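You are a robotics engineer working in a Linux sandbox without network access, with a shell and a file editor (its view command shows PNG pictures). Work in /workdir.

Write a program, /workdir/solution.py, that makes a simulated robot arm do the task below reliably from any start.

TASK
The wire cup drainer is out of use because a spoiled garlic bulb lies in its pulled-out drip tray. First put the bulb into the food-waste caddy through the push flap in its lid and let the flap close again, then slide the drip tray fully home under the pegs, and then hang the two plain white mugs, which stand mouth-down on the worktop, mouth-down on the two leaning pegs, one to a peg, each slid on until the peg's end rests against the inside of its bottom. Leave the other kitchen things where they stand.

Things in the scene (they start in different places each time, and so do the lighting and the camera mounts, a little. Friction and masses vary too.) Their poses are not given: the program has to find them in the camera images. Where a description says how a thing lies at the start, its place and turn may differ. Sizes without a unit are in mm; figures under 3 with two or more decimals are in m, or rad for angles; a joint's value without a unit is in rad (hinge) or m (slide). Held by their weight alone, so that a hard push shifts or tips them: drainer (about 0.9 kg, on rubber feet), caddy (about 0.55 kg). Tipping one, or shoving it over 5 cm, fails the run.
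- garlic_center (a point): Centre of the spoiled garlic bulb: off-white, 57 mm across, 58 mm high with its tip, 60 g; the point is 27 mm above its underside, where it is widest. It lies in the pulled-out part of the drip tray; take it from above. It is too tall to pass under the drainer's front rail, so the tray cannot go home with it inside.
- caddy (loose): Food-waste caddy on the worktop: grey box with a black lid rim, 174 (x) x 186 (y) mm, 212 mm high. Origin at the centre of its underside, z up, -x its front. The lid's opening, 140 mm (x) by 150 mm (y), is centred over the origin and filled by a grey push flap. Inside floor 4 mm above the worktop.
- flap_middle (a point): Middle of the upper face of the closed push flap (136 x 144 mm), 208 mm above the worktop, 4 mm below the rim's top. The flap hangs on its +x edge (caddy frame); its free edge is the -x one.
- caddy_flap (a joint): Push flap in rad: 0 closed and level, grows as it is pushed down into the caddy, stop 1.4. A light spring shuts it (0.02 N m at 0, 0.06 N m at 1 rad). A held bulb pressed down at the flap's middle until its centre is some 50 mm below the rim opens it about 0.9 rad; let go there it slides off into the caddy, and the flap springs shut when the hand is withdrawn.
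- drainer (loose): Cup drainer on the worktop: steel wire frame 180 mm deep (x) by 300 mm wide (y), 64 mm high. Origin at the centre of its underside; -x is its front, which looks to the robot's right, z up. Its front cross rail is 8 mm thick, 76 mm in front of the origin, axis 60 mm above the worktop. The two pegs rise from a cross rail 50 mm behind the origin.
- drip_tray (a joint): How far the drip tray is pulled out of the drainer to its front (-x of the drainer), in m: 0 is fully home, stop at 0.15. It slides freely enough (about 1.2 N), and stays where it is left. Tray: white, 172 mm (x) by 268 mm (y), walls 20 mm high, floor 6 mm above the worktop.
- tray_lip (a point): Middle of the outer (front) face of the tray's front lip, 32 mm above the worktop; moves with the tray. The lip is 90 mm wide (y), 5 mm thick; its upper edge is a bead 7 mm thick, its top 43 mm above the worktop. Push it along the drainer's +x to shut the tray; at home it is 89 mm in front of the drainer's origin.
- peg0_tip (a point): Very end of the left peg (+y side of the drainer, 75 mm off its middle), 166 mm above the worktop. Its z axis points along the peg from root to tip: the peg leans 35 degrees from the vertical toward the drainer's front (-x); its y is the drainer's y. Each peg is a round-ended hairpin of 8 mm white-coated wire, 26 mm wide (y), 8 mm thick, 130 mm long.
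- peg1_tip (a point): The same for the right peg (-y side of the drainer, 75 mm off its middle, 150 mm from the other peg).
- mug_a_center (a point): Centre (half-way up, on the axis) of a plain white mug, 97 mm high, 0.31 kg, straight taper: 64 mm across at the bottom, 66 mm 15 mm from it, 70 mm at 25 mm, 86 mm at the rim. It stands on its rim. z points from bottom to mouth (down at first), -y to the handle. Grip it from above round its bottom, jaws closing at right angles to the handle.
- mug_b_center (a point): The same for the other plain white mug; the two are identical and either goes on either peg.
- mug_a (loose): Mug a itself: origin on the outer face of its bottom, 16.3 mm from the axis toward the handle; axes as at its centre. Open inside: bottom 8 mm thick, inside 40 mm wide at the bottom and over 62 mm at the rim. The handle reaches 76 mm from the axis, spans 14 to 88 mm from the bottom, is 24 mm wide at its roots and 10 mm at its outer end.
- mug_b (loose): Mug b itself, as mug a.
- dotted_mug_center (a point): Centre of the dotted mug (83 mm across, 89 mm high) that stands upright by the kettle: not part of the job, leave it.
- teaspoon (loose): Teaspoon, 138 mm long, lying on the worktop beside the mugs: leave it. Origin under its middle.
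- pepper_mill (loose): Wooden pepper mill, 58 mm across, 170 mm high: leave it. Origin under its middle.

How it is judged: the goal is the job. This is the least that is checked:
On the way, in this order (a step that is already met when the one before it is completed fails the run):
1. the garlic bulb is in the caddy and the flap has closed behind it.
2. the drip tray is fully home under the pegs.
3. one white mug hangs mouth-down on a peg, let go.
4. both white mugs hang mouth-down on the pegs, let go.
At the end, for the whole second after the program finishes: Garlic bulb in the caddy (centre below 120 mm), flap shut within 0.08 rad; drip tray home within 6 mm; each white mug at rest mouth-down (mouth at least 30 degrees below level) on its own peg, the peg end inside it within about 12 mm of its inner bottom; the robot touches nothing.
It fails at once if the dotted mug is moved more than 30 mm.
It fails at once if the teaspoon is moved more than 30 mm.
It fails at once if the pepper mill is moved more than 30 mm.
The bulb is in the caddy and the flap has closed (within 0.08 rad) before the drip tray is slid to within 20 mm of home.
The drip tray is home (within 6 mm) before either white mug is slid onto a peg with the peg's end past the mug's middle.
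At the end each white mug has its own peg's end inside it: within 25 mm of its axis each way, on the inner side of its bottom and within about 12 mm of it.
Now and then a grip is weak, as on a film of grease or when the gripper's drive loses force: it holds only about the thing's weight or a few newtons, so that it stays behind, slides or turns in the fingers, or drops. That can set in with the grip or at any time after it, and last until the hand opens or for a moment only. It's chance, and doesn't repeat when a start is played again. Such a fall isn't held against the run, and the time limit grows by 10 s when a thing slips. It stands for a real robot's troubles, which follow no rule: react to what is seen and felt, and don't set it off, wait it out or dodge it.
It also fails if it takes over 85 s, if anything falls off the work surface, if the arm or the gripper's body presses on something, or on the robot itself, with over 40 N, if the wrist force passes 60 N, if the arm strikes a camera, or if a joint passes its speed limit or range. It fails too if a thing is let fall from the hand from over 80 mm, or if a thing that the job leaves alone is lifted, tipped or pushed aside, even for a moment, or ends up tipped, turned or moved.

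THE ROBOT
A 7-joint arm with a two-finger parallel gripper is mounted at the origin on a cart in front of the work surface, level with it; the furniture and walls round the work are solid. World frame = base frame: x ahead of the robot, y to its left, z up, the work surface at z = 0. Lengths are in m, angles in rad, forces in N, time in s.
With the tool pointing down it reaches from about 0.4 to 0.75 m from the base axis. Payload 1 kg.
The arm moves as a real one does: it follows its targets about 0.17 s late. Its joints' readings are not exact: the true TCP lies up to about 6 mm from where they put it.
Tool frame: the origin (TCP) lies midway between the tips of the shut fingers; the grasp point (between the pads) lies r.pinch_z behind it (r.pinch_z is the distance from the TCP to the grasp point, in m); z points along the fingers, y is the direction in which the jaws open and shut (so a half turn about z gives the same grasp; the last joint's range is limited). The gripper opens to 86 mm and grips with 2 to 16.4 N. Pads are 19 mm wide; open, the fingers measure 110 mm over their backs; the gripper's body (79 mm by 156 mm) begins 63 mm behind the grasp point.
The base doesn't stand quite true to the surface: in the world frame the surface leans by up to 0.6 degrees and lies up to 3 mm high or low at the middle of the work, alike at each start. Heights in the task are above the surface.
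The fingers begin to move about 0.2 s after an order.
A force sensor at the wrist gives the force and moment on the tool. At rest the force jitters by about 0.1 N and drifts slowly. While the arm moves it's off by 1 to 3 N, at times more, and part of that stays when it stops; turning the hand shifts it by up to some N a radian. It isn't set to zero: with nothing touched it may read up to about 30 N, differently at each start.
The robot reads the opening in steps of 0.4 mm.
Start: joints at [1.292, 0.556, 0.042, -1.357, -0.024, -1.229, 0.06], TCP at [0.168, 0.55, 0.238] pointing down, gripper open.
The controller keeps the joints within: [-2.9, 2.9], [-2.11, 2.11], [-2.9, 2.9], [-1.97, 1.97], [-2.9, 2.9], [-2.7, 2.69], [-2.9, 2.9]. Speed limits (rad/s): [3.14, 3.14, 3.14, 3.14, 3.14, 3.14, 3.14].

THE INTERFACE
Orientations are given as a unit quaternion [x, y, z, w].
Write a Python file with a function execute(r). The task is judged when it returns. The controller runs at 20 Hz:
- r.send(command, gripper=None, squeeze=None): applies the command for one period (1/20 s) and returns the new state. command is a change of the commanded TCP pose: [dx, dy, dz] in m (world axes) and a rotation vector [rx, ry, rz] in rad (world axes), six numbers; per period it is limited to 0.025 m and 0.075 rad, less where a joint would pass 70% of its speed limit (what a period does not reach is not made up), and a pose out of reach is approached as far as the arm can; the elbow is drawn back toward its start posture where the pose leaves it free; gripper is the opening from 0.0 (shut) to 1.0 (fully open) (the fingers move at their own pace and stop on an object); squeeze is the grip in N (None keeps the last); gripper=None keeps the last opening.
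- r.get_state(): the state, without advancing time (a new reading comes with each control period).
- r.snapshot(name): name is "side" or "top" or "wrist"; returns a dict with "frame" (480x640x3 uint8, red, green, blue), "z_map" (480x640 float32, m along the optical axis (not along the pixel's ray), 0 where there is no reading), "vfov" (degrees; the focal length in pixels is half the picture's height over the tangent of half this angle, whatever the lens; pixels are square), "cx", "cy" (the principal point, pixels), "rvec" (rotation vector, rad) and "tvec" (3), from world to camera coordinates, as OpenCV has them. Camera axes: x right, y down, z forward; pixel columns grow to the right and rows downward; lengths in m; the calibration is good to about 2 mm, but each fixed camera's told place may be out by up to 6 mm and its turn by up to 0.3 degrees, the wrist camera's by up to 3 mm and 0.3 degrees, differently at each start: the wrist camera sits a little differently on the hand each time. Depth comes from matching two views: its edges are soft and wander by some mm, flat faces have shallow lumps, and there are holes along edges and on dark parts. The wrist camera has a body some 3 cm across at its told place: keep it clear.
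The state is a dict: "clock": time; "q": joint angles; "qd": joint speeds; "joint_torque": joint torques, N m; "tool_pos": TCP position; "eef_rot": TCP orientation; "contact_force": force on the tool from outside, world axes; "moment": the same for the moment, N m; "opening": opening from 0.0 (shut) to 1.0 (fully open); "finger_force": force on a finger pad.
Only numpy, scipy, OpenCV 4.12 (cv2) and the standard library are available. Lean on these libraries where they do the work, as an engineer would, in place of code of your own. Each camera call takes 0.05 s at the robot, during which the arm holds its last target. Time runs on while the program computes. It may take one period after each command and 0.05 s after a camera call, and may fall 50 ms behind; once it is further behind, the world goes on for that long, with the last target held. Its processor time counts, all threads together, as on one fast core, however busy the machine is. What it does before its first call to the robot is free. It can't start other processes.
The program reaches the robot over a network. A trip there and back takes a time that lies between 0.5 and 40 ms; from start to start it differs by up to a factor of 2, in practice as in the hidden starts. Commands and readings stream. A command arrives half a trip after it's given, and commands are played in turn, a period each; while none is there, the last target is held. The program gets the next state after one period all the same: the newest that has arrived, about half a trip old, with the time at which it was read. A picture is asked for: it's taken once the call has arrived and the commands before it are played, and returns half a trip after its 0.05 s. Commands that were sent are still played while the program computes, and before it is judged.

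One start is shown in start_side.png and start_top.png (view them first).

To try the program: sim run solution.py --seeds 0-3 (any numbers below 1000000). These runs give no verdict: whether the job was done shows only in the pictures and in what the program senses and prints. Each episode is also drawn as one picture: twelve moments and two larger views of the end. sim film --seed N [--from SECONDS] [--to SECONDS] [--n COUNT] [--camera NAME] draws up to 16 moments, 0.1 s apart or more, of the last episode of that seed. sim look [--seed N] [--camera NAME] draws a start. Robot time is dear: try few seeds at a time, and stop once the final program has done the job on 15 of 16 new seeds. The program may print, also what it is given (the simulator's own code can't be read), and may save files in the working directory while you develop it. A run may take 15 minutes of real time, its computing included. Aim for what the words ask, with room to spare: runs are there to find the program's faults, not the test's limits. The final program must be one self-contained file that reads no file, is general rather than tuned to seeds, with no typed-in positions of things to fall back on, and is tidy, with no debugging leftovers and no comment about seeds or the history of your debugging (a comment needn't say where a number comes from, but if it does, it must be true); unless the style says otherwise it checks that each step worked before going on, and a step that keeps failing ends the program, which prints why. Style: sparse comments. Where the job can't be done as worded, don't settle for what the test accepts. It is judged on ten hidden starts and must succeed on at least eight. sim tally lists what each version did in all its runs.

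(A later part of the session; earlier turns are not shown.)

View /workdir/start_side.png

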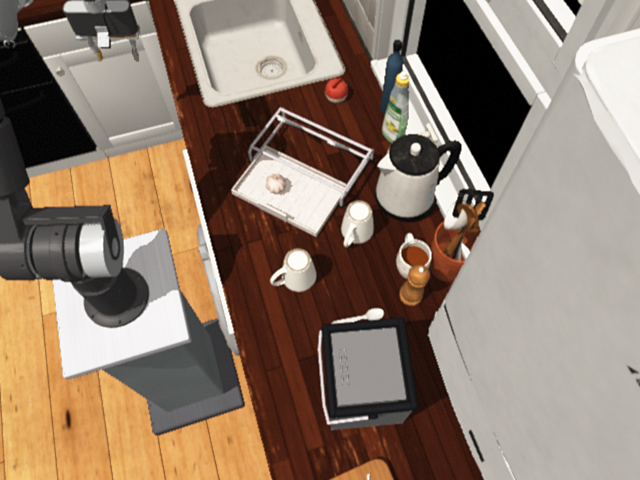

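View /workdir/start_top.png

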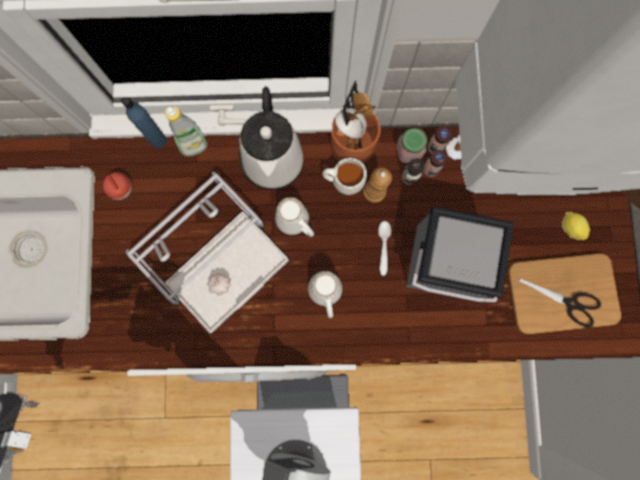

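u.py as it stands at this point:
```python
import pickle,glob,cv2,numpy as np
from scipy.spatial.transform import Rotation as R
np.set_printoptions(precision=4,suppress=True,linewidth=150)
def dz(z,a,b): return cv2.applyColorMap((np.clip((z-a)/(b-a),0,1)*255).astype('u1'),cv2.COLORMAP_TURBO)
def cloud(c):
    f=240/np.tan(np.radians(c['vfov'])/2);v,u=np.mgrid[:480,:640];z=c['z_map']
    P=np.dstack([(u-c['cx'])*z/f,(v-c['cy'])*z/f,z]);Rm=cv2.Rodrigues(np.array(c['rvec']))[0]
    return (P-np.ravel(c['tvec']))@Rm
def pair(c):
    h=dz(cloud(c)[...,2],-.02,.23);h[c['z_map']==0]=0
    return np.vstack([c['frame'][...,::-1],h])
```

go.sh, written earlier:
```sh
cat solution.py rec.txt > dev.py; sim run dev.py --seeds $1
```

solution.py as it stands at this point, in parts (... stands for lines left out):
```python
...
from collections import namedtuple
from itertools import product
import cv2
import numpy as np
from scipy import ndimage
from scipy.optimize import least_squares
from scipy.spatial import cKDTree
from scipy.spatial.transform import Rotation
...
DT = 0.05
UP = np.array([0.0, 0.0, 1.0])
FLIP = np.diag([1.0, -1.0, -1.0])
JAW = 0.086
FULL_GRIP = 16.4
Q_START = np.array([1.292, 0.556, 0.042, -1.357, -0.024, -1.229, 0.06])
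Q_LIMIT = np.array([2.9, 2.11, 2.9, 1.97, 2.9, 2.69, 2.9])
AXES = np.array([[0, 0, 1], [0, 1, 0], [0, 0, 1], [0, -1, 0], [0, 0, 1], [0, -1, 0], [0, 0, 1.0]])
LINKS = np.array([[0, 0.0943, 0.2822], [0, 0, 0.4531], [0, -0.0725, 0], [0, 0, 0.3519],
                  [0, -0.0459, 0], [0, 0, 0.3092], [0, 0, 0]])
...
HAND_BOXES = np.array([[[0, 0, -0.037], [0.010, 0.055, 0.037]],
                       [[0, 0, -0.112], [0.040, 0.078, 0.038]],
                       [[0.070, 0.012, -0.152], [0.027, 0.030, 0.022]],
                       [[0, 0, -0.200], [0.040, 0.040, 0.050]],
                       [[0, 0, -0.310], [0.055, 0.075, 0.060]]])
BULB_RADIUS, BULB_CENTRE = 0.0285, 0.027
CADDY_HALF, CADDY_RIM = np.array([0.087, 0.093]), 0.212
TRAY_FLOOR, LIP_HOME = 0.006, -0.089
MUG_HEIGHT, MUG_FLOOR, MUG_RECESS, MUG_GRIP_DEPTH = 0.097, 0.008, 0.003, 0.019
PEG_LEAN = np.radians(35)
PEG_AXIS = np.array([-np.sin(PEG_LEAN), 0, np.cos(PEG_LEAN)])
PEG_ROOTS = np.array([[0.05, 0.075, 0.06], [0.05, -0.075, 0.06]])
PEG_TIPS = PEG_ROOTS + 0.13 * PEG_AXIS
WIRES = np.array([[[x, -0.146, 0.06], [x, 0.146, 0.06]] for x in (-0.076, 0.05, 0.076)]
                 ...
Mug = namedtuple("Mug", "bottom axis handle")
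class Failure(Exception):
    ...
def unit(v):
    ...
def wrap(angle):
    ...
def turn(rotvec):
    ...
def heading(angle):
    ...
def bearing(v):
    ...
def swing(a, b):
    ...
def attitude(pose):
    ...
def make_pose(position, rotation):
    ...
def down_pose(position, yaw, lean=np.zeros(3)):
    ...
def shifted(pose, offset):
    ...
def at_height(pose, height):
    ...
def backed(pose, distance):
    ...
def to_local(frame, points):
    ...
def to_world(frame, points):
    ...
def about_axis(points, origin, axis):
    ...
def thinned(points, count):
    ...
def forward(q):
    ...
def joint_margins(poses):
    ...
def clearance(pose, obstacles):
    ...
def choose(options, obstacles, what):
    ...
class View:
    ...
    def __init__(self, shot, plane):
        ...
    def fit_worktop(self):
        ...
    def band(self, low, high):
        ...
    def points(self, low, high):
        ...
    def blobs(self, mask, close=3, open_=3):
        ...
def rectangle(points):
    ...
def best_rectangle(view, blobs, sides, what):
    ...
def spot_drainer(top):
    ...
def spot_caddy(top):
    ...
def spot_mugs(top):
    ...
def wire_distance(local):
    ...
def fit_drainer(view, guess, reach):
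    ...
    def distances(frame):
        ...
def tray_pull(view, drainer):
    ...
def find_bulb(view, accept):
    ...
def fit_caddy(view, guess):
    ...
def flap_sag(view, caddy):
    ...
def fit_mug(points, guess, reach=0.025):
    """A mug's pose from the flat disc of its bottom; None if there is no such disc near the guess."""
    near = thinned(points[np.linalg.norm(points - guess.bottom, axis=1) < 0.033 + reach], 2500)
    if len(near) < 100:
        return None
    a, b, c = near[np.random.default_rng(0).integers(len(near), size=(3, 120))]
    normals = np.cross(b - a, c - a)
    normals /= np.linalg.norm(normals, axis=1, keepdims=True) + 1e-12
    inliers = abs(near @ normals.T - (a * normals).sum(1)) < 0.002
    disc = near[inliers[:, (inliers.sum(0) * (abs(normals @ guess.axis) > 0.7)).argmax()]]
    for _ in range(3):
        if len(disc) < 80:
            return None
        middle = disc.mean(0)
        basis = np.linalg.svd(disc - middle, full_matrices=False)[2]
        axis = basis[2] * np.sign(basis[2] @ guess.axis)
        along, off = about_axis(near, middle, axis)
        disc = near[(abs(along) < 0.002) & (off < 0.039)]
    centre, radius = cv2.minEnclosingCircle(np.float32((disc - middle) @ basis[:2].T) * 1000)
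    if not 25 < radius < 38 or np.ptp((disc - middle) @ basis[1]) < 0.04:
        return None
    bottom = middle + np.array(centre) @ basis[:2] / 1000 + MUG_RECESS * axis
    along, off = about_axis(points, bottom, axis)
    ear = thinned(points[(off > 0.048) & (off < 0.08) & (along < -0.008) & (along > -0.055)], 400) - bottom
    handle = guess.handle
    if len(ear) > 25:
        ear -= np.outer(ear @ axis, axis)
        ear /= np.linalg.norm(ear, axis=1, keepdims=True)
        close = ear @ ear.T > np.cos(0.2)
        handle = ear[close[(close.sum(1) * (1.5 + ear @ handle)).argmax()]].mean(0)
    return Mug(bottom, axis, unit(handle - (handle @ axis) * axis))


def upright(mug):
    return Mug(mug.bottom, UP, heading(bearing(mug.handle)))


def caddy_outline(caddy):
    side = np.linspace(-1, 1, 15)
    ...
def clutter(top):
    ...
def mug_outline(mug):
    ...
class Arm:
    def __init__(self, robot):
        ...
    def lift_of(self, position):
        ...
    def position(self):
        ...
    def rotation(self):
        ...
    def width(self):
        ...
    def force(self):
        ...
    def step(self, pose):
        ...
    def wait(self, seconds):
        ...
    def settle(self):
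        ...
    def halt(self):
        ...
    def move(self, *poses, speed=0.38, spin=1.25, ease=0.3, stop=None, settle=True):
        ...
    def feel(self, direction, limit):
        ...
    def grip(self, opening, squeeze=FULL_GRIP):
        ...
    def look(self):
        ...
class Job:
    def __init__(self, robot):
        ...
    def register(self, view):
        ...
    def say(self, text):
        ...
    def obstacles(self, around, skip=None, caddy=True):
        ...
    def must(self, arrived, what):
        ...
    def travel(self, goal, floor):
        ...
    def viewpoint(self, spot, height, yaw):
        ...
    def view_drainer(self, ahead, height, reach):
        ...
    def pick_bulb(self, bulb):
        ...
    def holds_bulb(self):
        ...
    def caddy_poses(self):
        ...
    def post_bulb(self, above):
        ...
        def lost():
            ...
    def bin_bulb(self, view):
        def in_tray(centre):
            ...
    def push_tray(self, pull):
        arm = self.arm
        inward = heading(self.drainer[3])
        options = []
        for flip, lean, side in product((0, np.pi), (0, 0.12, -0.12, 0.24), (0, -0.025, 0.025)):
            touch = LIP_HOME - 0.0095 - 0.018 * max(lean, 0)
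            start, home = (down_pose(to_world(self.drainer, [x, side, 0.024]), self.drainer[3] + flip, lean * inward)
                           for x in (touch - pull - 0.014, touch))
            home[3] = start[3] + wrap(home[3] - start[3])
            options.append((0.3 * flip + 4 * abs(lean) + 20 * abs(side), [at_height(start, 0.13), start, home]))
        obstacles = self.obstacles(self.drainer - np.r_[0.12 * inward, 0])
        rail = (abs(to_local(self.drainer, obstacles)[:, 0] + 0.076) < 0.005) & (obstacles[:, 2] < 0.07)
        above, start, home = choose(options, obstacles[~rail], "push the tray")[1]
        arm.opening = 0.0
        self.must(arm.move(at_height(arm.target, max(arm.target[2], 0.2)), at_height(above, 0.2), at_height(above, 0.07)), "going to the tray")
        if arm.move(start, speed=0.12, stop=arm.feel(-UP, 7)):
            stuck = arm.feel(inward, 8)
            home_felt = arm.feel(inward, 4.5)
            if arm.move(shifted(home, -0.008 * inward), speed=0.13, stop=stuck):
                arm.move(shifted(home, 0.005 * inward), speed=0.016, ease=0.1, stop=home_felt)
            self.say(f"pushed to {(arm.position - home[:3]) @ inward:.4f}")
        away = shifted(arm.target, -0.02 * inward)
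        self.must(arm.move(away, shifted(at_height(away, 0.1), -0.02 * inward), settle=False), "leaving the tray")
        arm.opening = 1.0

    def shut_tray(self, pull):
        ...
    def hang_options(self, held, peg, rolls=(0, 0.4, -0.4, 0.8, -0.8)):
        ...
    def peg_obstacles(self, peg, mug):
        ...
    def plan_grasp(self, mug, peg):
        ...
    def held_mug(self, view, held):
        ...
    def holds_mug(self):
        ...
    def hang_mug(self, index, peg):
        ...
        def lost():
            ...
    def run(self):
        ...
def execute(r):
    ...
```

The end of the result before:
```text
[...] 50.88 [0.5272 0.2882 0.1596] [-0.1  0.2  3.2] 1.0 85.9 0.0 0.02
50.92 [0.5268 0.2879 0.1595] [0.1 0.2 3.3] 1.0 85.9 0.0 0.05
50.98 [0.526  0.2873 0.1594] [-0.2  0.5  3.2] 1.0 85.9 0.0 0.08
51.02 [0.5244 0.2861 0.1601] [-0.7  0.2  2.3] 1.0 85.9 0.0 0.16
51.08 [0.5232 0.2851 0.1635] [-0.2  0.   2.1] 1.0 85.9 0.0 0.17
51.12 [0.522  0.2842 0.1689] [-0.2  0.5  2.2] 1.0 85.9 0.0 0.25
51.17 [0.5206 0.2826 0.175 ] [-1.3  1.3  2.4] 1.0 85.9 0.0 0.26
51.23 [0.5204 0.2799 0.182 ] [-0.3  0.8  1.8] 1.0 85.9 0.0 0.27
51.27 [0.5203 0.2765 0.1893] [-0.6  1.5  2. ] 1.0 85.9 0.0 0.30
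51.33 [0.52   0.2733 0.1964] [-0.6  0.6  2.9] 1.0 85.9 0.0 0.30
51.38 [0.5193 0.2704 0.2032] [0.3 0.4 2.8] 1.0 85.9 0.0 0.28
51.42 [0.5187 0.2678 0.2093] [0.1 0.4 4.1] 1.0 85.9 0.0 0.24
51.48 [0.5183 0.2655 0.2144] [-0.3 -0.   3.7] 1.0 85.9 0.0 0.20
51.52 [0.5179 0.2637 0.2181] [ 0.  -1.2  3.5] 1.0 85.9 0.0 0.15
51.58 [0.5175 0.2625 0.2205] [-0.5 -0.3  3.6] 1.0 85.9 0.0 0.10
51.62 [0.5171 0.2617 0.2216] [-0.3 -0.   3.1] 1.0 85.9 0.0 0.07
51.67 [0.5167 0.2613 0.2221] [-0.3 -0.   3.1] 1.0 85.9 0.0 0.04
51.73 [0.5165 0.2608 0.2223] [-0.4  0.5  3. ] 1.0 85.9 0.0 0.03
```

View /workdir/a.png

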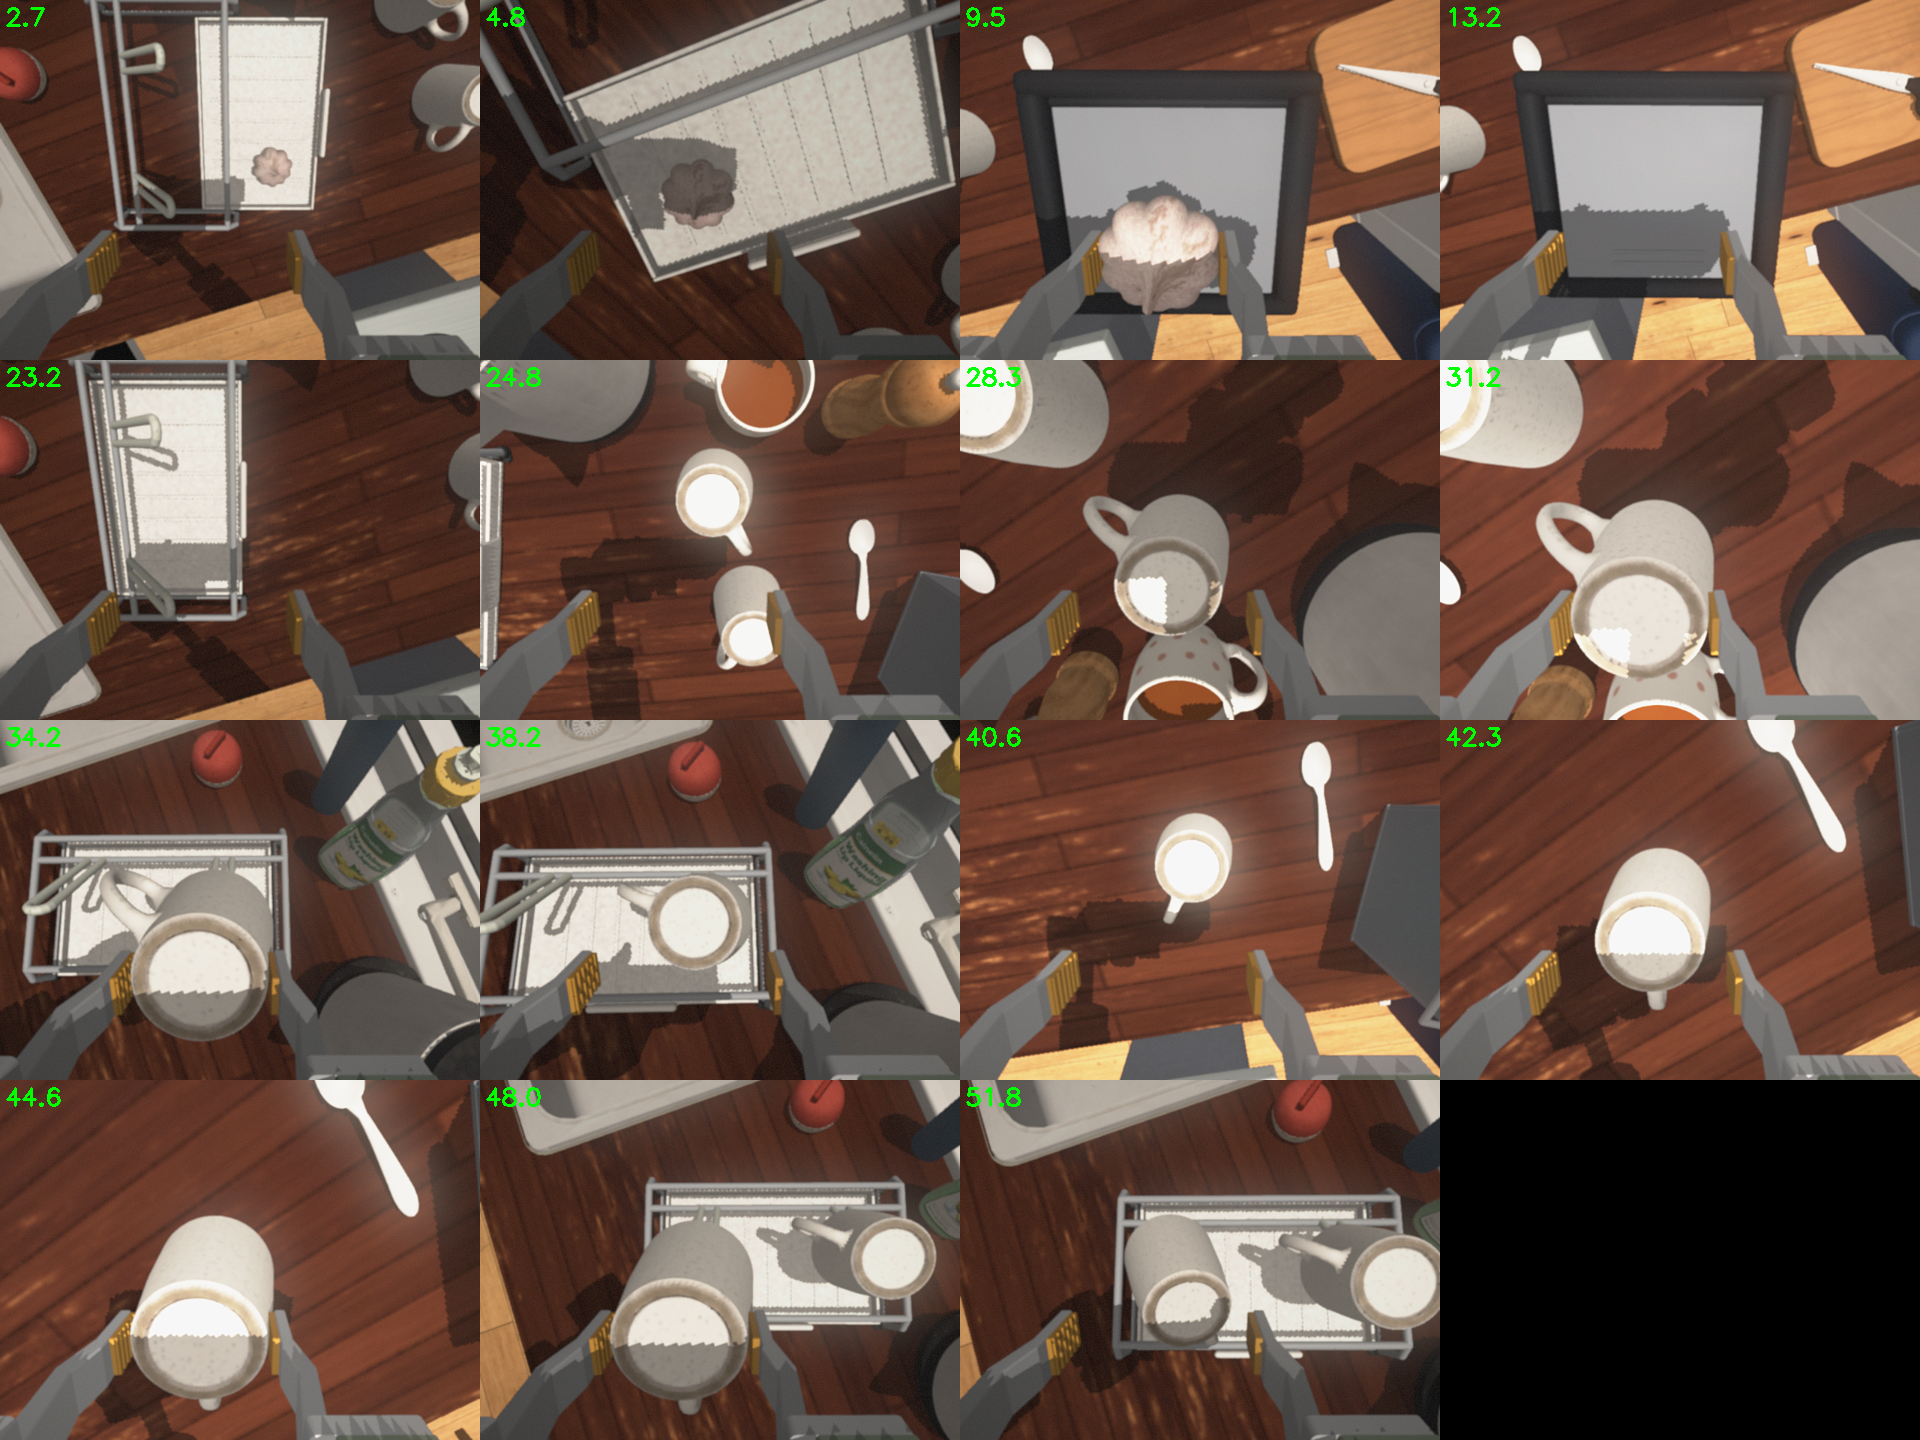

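```bash
cd /workdir; python3 - <<'E'
s=open('solution.py').read()
a=s.index("    along, off = about_axis(points, bottom, axis)\n");b=s.index("def upright")
s=s[:a]+'''    return Mug(bottom, axis, find_handle(points, bottom, axis, guess.handle))


def find_handle(points, bottom, axis, default):
    """The direction in which a narrow ridge stands out from the mug's wall."""
    first = unit(default - (default @ axis) * axis)
    angles = np.radians(np.arange(-180, 180, 3))
    outward = np.outer(np.cos(angles), first) + np.outer(np.sin(angles), np.cross(axis, first))
    along, off = about_axis(points, bottom, axis)
    near = (off > 0.040 - 0.11 * along) & (off < 0.076) & (along < -0.008) & (along > -0.06)
    ear, off = thinned(points[near], 1200) - bottom, thinned(off[near], 1200)
    ahead, aside = ear @ outward.T > 0, abs(ear @ np.cross(axis, outward).T)
    rings = ((off[:, None] - 0.04) // 0.003 == np.arange(12)).T.astype(float)
    ridge, flank = (rings @ (ahead & strip) for strip in (aside < 0.005, (aside > 0.017) & (aside < 0.028)))
    score = np.minimum(ridge, 4).sum(0) - np.minimum(flank, 4).sum(0) + ridge.sum(0) / (len(ear) + 1)
    return outward[score.argmax()] if score.max() > 10 else first


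'''+s[b:]
s=s.replace("""            stuck = arm.feel(inward, 8)
            home_felt = arm.feel(inward, 4.5)
            if arm.move(shifted(home, -0.008 * inward), speed=0.13, stop=stuck):
                arm.move(shifted(home, 0.005 * inward), speed=0.016, ease=0.1, stop=home_felt)
""","""            if arm.move(shifted(home, -0.009 * inward), speed=0.13, stop=arm.feel(inward, 8)):
                arm.move(shifted(home, 0.004 * inward), speed=0.014, ease=0.1, stop=arm.feel(inward, 2))
""")
open('solution.py','w').write(s)
E
cat > t2.py <<'E'
from u import *
import solution as S
d=pickle.load(open('data/r_9790024985.pkl','rb'))
for s in d['shots'][6:9]+d['shots'][11:13]:
    v=S.View(s,np.array([.01,0,-.001]))
    for b in ([.644,-.083,.097],[.5,-.105,.097]): print(s['state']['clock'],S.fit_mug(v.points(.02,.13),S.Mug(np.array(b),S.UP,np.array([0,1.,0]))))
E
python3 t2.py; sh go.sh 2-5
```

```text
24.8167 Mug(bottom=array([ 0.6447, -0.0837,  0.0966]), axis=array([-0.0034,  0.0036,  1.    ]), handle=array([-0.9336, -0.3584, -0.0019]))
24.8167 Mug(bottom=array([ 0.5065, -0.1053,  0.0967]), axis=array([ 0.0077, -0.0173,  0.9998]), handle=array([-0.8386,  0.5446,  0.0159]))
28.3417 Mug(bottom=array([ 0.6449, -0.0866,  0.0957]), axis=array([ 0.0039, -0.013 ,  0.9999]), handle=array([-0.9336, -0.3583, -0.001 ]))
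28.3417 Mug(bottom=array([ 0.5158, -0.1028,  0.0958]), axis=array([-0.0626, -0.0219,  0.9978]), handle=array([ 0.9927, -0.1045,  0.06  ]))
31.1667 Mug(bottom=array([ 0.6361, -0.0828,  0.1143]), axis=array([0.0296, 0.0068, 0.9995]), handle=array([-0.8905, -0.454 ,  0.0295]))
31.1667 None
40.6167 None
40.6167 Mug(bottom=array([ 0.5016, -0.1057,  0.0972]), axis=array([-0.0024,  0.0116,  0.9999]), handle=array([-0.866 ,  0.5   , -0.0079]))
42.3 None
42.3 Mug(bottom=array([ 0.5031, -0.1065,  0.0965]), axis=array([0.003 , 0.0248, 0.9997]), handle=array([-0.8387,  0.5445, -0.011 ]))
seed 2: ran (51.2 s, 0.47 s of it while the program computed)
  peaks (forces smoothed over 0.04 s; joint_speed as a share of its limit): {'wrist_N': 8.4, 'joint_speed': 0.41}
  printed:
      2.7 s  drainer [ 0.5908  0.2472 -0.0006  1.2163] pull 0.1302 caddy [ 0.414  -0.3768  0.     -0.3231]
      2.7 s  bulb [0.53   0.1178 0.0288]
      9.8 s  caddy moved by [-0.012  -0.0016  0.      0.    ]
     14.0 s  flap sag 0.0019 load 0.0003
     20.7 s  pushed to -0.0013
     23.9 s  tray is out by 0.4 mm
     25.6 s  mug Mug(bottom=array([ 0.437 , -0.1487,  0.0971]), axis=array([-0.017 ,  0.0037,  0.9998]), handle=array([-0.9285, -0.371 , -0.0144]))
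     25.6 s  grasp dislike 0.00 [ 0.437  -0.1487  0.0781  0.3802  0.     -0.    ] gap 0.051
     27.2 s  closer [ 0.0008  0.0003 -0.0007]
     28.7 s  width 0.0668
     29.4 s  held Mug(bottom=array([ 0.0007, -0.0005, -0.0188]), axis=array([-0.0446, -0.0206, -0.9988]), handle=array([-0.999 ,  0.0009,  0.0446]))
     29.4 s  hang dislike 0.00 [ 0.6536  0.2028  0.1562  1.2246  0.3751 -0.1146] [0.7238 0.6649]
     32.0 s  held Mug(bottom=array([ 0.0014, -0.0003, -0.0135]), axis=array([ 0.0259,  0.0093, -0.9996]), handle=array([-0.9997,  0.0016, -0.0259])) width 0.0653 drainer [ 0.0043 -0.0025 -0.0015 -0.0078]
     34.4 s  seated at -0.0018
     36.0 s  hung Mug(bottom=array([0.6525, 0.1945, 0.1721]), axis=array([-0.1604, -0.2251,  0.961 ]), handle=array([-0.3117, -0.9123, -0.2657])) (np.float64(-0.006207094089248872), np.float64(0.003122701518865027))
     38.4 s  mug Mug(bottom=array([ 0.6005, -0.1728,  0.0962]), axis=array([0.0144, 0.0073, 0.9999]), handle=array([-0.8685, -0.4953,  0.0161]))
     38.4 s  grasp dislike 0.00 [ 0.6005 -0.1728  0.0772  0.5183  0.     -0.    ] gap 0.021
     40.0 s  closer [ 0.     -0.0008 -0.0007]
     41.6 s  width 0.0668
     42.3 s  held Mug(bottom=array([ 0.0016, -0.0005, -0.0188]), axis=array([-0.0426, -0.0007, -0.9991]), handle=array([-0.9991,  0.    ,  0.0426]))
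     42.3 s  hang dislike 0.00 [ 0.5129  0.2533  0.1558  1.2207  0.3701 -0.1344] [0.2844 0.227 ]
     45.4 s  held Mug(bottom=array([ 0.0029, -0.0001, -0.0184]), axis=array([-0.0009,  0.0065, -1.    ]), handle=array([-1.    ,  0.0003,  0.0009])) width 0.0668 drainer [ 0.0029 -0.0031 -0.0005 -0.005 ]
     47.8 s  seated at -0.0010
     49.3 s  hung Mug(bottom=array([0.509 , 0.2451, 0.1723]), axis=array([-0.1813, -0.24  ,  0.9537]), handle=array([-0.4464, -0.844 , -0.2972])) (np.float64(-0.007082928666489318), np.float64(0.003659523624529739))
     49.9 s  done
    data/r_9926036495.pkl
seed 3: ran (50.01 s, 0.5 s of it while the program computed)
  peaks (forces smoothed over 0.04 s; joint_speed as a share of its limit): {'wrist_N': 7.23, 'joint_speed': 0.6}
  printed:
      2.6 s  drainer [ 0.508   0.2106 -0.0001  1.1531] pull 0.1147 caddy [ 0.3784 -0.3966  0.     -0.2483]
      2.6 s  bulb [0.4753 0.0835 0.0294]
      9.2 s  caddy moved by [-0.001   0.0029  0.      0.    ]
     12.9 s  flap sag -0.0025 load 0.0047
     18.9 s  pushed to -0.0031
     22.1 s  tray is out by 1.2 mm
     23.6 s  mug Mug(bottom=array([ 0.6327, -0.1255,  0.0983]), axis=array([0.0108, 0.0101, 0.9999]), handle=array([-0.7174,  0.6966,  0.0007]))
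     23.6 s  grasp dislike 0.00 [ 0.6327 -0.1255  0.0793 -0.7707  0.     -0.    ] gap 0.038
     25.0 s  closer [-0.0007 -0.0001  0.0001]
     26.5 s  width 0.0668
     27.2 s  held Mug(bottom=array([ 0.0008,  0.0001, -0.0193]), axis=array([-0.0329, -0.0319, -0.9989]), handle=array([-0.9995,  0.0011,  0.0329]))
     27.2 s  hang dislike 0.00 [ 0.5678  0.1654  0.1561  1.1614  0.3822 -0.1329] [0.4044 0.3365]
     30.8 s  held Mug(bottom=array([ 0.0021,  0.0004, -0.0193]), axis=array([ 0.009 ,  0.0165, -0.9998]), handle=array([-1.    ,  0.0017, -0.0089])) width 0.0668 drainer [ 0.0009 -0.0021 -0.0011 -0.0056]
     33.0 s  seated at 0.0012
     34.6 s  hung Mug(bottom=array([0.5659, 0.1408, 0.1637]), axis=array([-0.0474, -0.588 ,  0.8075]), handle=array([-0.1576, -0.7938, -0.5873])) (np.float64(-0.009173922749671772), np.float64(0.018155143664022145))
     37.1 s  mug Mug(bottom=array([ 0.4124, -0.2311,  0.1001]), axis=array([0.01  , 0.0098, 0.9999]), handle=array([-0.922 ,  0.3871,  0.0054]))
     37.1 s  grasp dislike 2.62 [ 0.4124 -0.2311  0.0826  0.5525 -0.1574  0.2554] gap 0.009
     39.0 s  closer [ 0.0028  0.0025 -0.0002]
     40.5 s  width 0.0661
     41.3 s  held Mug(bottom=array([-0.0048,  0.0002, -0.0169]), axis=array([-0.2968, -0.0255, -0.9546]), handle=array([-0.5494, -0.8131,  0.1926]))
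     41.3 s  hang dislike 0.80 [ 0.4308  0.226   0.1581  1.3042  0.1148 -0.0729] [0.1806 0.1276]
     44.4 s  held Mug(bottom=array([-0.0041,  0.0004, -0.0168]), axis=array([-0.2662, -0.0095, -0.9639]), handle=array([-0.5581, -0.8138,  0.1622])) width 0.0661 drainer [ 0.0002 -0.0012 -0.     -0.0061]
     46.6 s  seated at 0.0013
     48.1 s  hung Mug(bottom=array([0.4142, 0.2073, 0.1629]), axis=array([-0.4303, -0.4287,  0.7944]), handle=array([-0.1946, -0.8153, -0.5454])) (np.float64(-0.009398794068560926), np.float64(0.018951968826455702))
     48.7 s  done
    data/r_9923820979.pkl
seed 4: ran (52.79 s, 0.43 s of it while the program computed)
  peaks (forces smoothed over 0.04 s; joint_speed as a share of its limit): {'wrist_N': 8.74, 'joint_speed': 0.41}
  printed:
      2.6 s  drainer [ 0.5962  0.2613 -0.0004  1.1376] pull 0.1165 caddy [ 0.4948 -0.4214  0.     -0.2691]
      2.6 s  bulb [0.6065 0.1166 0.0299]
     10.3 s  caddy moved by [ 0.0053 -0.0055  0.      0.    ]
     14.2 s  flap sag -0.0009 load 0.0033
     23.1 s  pushed to -0.0031
     26.3 s  tray is out by 0.6 mm
     28.0 s  mug Mug(bottom=array([ 0.6226, -0.1335,  0.0979]), axis=array([-0.0016,  0.0062,  1.    ]), handle=array([-0.9155,  0.4022, -0.0039]))
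     28.0 s  grasp dislike 0.00 [ 0.6226 -0.1335  0.0789 -0.4139  0.     -0.    ] gap 0.041
     29.1 s  closer [ 0.0002 -0.0009 -0.0003]
     30.6 s  width 0.0675
     31.4 s  held Mug(bottom=array([-0.0019,  0.0004, -0.0195]), axis=array([-0.0369, -0.0223, -0.9991]), handle=array([-0.9993,  0.0008,  0.0369]))
     31.4 s  hang dislike 0.00 [ 0.6558  0.2145  0.1567  1.1419  0.372  -0.1469] [0.6866 0.6426]
     34.6 s  held Mug(bottom=array([ 0.001 ,  0.0006, -0.0197]), axis=array([-0.0109,  0.0103, -0.9999]), handle=array([-0.9999,  0.0011,  0.0109])) width 0.0675 drainer [ 0.0019 -0.0005 -0.0006 -0.0045]
     37.0 s  seated at -0.0002
     38.5 s  hung Mug(bottom=array([0.651 , 0.1916, 0.1638]), axis=array([-0.1822, -0.5767,  0.7963]), handle=array([-0.3883, -0.7019, -0.5972])) (np.float64(-0.007401586288655031), np.float64(0.014636635313003854))
     40.5 s  mug Mug(bottom=array([ 0.4652, -0.124 ,  0.0986]), axis=array([-0.0038,  0.0182,  0.9998]), handle=array([-0.9631, -0.269 ,  0.0012]))
     40.5 s  grasp dislike 0.00 [ 0.4652 -0.124   0.0796  0.2723  0.     -0.    ] gap 0.040
     41.8 s  closer [-0.0003 -0.0004 -0.0004]
     43.4 s  width 0.0675
     44.1 s  held Mug(bottom=array([ 0.002 , -0.    , -0.0189]), axis=array([-0.0365, -0.0201, -0.9991]), handle=array([-0.9993,  0.0007,  0.0365]))
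     44.1 s  hang dislike 0.00 [ 0.5185  0.2737  0.1557  1.1415  0.3715 -0.1492] [0.2899 0.2462]
     47.0 s  held Mug(bottom=array([ 0.0017, -0.0003, -0.0185]), axis=array([ 0.0177, -0.0154, -0.9997]), handle=array([-0.9998, -0.0001, -0.0177])) width 0.0675 drainer [ 0.0015 -0.0005  0.0001 -0.0052]
     49.3 s  seated at -0.0002
     50.9 s  hung Mug(bottom=array([0.515 , 0.2536, 0.1636]), axis=array([-0.172 , -0.5679,  0.805 ]), handle=array([-0.3463, -0.7301, -0.5891])) (np.float64(-0.007629297008008096), np.float64(0.015636960853004304))
     51.5 s  done
    data/r_9932868325.pkl
seed 5: ran (51.2 s, 0.42 s of it while the program computed)
  peaks (forces smoothed over 0.04 s; joint_speed as a share of its limit): {'wrist_N': 8.39, 'joint_speed': 0.4}
  printed:
      2.6 s  drainer [0.5134 0.245  0.0002 1.6129] pull 0.1352 caddy [ 0.4652 -0.365   0.     -0.1076]
      2.6 s  shift [ 0.0062 -0.0028  0.    ]
      2.6 s  bulb [0.5773 0.0957 0.0297]
      9.7 s  caddy moved by [ 0.0029 -0.0037  0.      0.    ]
     13.9 s  flap sag -0.0007 load 0.0029
     20.8 s  pushed to -0.0019
     24.0 s  tray is out by 1.2 mm
     25.4 s  mug Mug(bottom=array([ 0.4506, -0.0854,  0.0983]), axis=array([-0.0199,  0.0162,  0.9997]), handle=array([-0.9839,  0.1771, -0.0224]))
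     25.4 s  grasp dislike 0.00 [ 0.4506 -0.0854  0.0793 -0.1781  0.     -0.    ] gap 0.066
     26.4 s  closer [ 0.0014 -0.0005  0.0003]
     27.9 s  width 0.0671
     28.6 s  held Mug(bottom=array([ 0.0015,  0.0003, -0.0192]), axis=array([-0.033 ,  0.009 , -0.9994]), handle=array([-0.9995, -0.0003,  0.033 ]))
     28.6 s  hang dislike 0.00 [0.5873 0.2284 0.1562 1.6108 0.4033 0.0077] [0.6844 0.5679]
     31.7 s  held Mug(bottom=array([ 0.0018,  0.0003, -0.0185]), axis=array([-0.0185,  0.0136, -0.9997]), handle=array([-0.9998, -0.0001,  0.0185])) width 0.0671 drainer [-0.0007  0.0039  0.0001 -0.0028]
     34.0 s  seated at -0.0008
     35.6 s  hung Mug(bottom=array([0.5915, 0.2097, 0.1632]), axis=array([ 0.1578, -0.5953,  0.7878]), handle=array([-0.0665, -0.8024, -0.5931])) (np.float64(-0.006217549463872154), np.float64(0.014502213186805488))
     38.3 s  mug Mug(bottom=array([ 0.5905, -0.1371,  0.0977]), axis=array([-0.0174,  0.0074,  0.9998]), handle=array([-0.9623,  0.2713, -0.0187]))
     38.3 s  grasp dislike 0.00 [ 0.5905 -0.1371  0.0787 -0.2748  0.     -0.    ] gap 0.047
     39.7 s  closer [ 0.0015 -0.0013  0.0004]
     41.2 s  width 0.0675
     41.9 s  held Mug(bottom=array([ 0.0002,  0.0003, -0.0199]), axis=array([-0.0186, -0.0325, -0.9993]), handle=array([-0.9998,  0.0006,  0.0186]))
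     41.9 s  hang dislike 0.00 [0.4365 0.2238 0.1562 1.6195 0.4158 0.0509] [0.2556 0.1432]
     45.4 s  held Mug(bottom=array([ 0.0003,  0.0007, -0.0196]), axis=array([ 0.0076,  0.0164, -0.9998]), handle=array([-1.    ,  0.001 , -0.0075])) width 0.0675 drainer [-0.      0.0023  0.0002 -0.0084]
     47.8 s  seated at 0.0003
     49.3 s  hung Mug(bottom=array([0.441 , 0.2033, 0.1648]), axis=array([ 0.1054, -0.6115,  0.7842]), handle=array([-0.133 , -0.7901, -0.5983])) (np.float64(-0.0075225715921147405), np.float64(0.013458685311825465))
     49.9 s  done
    data/r_9921245254.pkl
seed 2 drawn, picture: /workdir/pics/film_13_2.png
seed 3 drawn, picture: /workdir/pics/film_13_3.png
seed 4 drawn, picture: /workdir/pics/film_13_4.png
seed 5 drawn, picture: /workdir/pics/film_13_5.png
4 run
```

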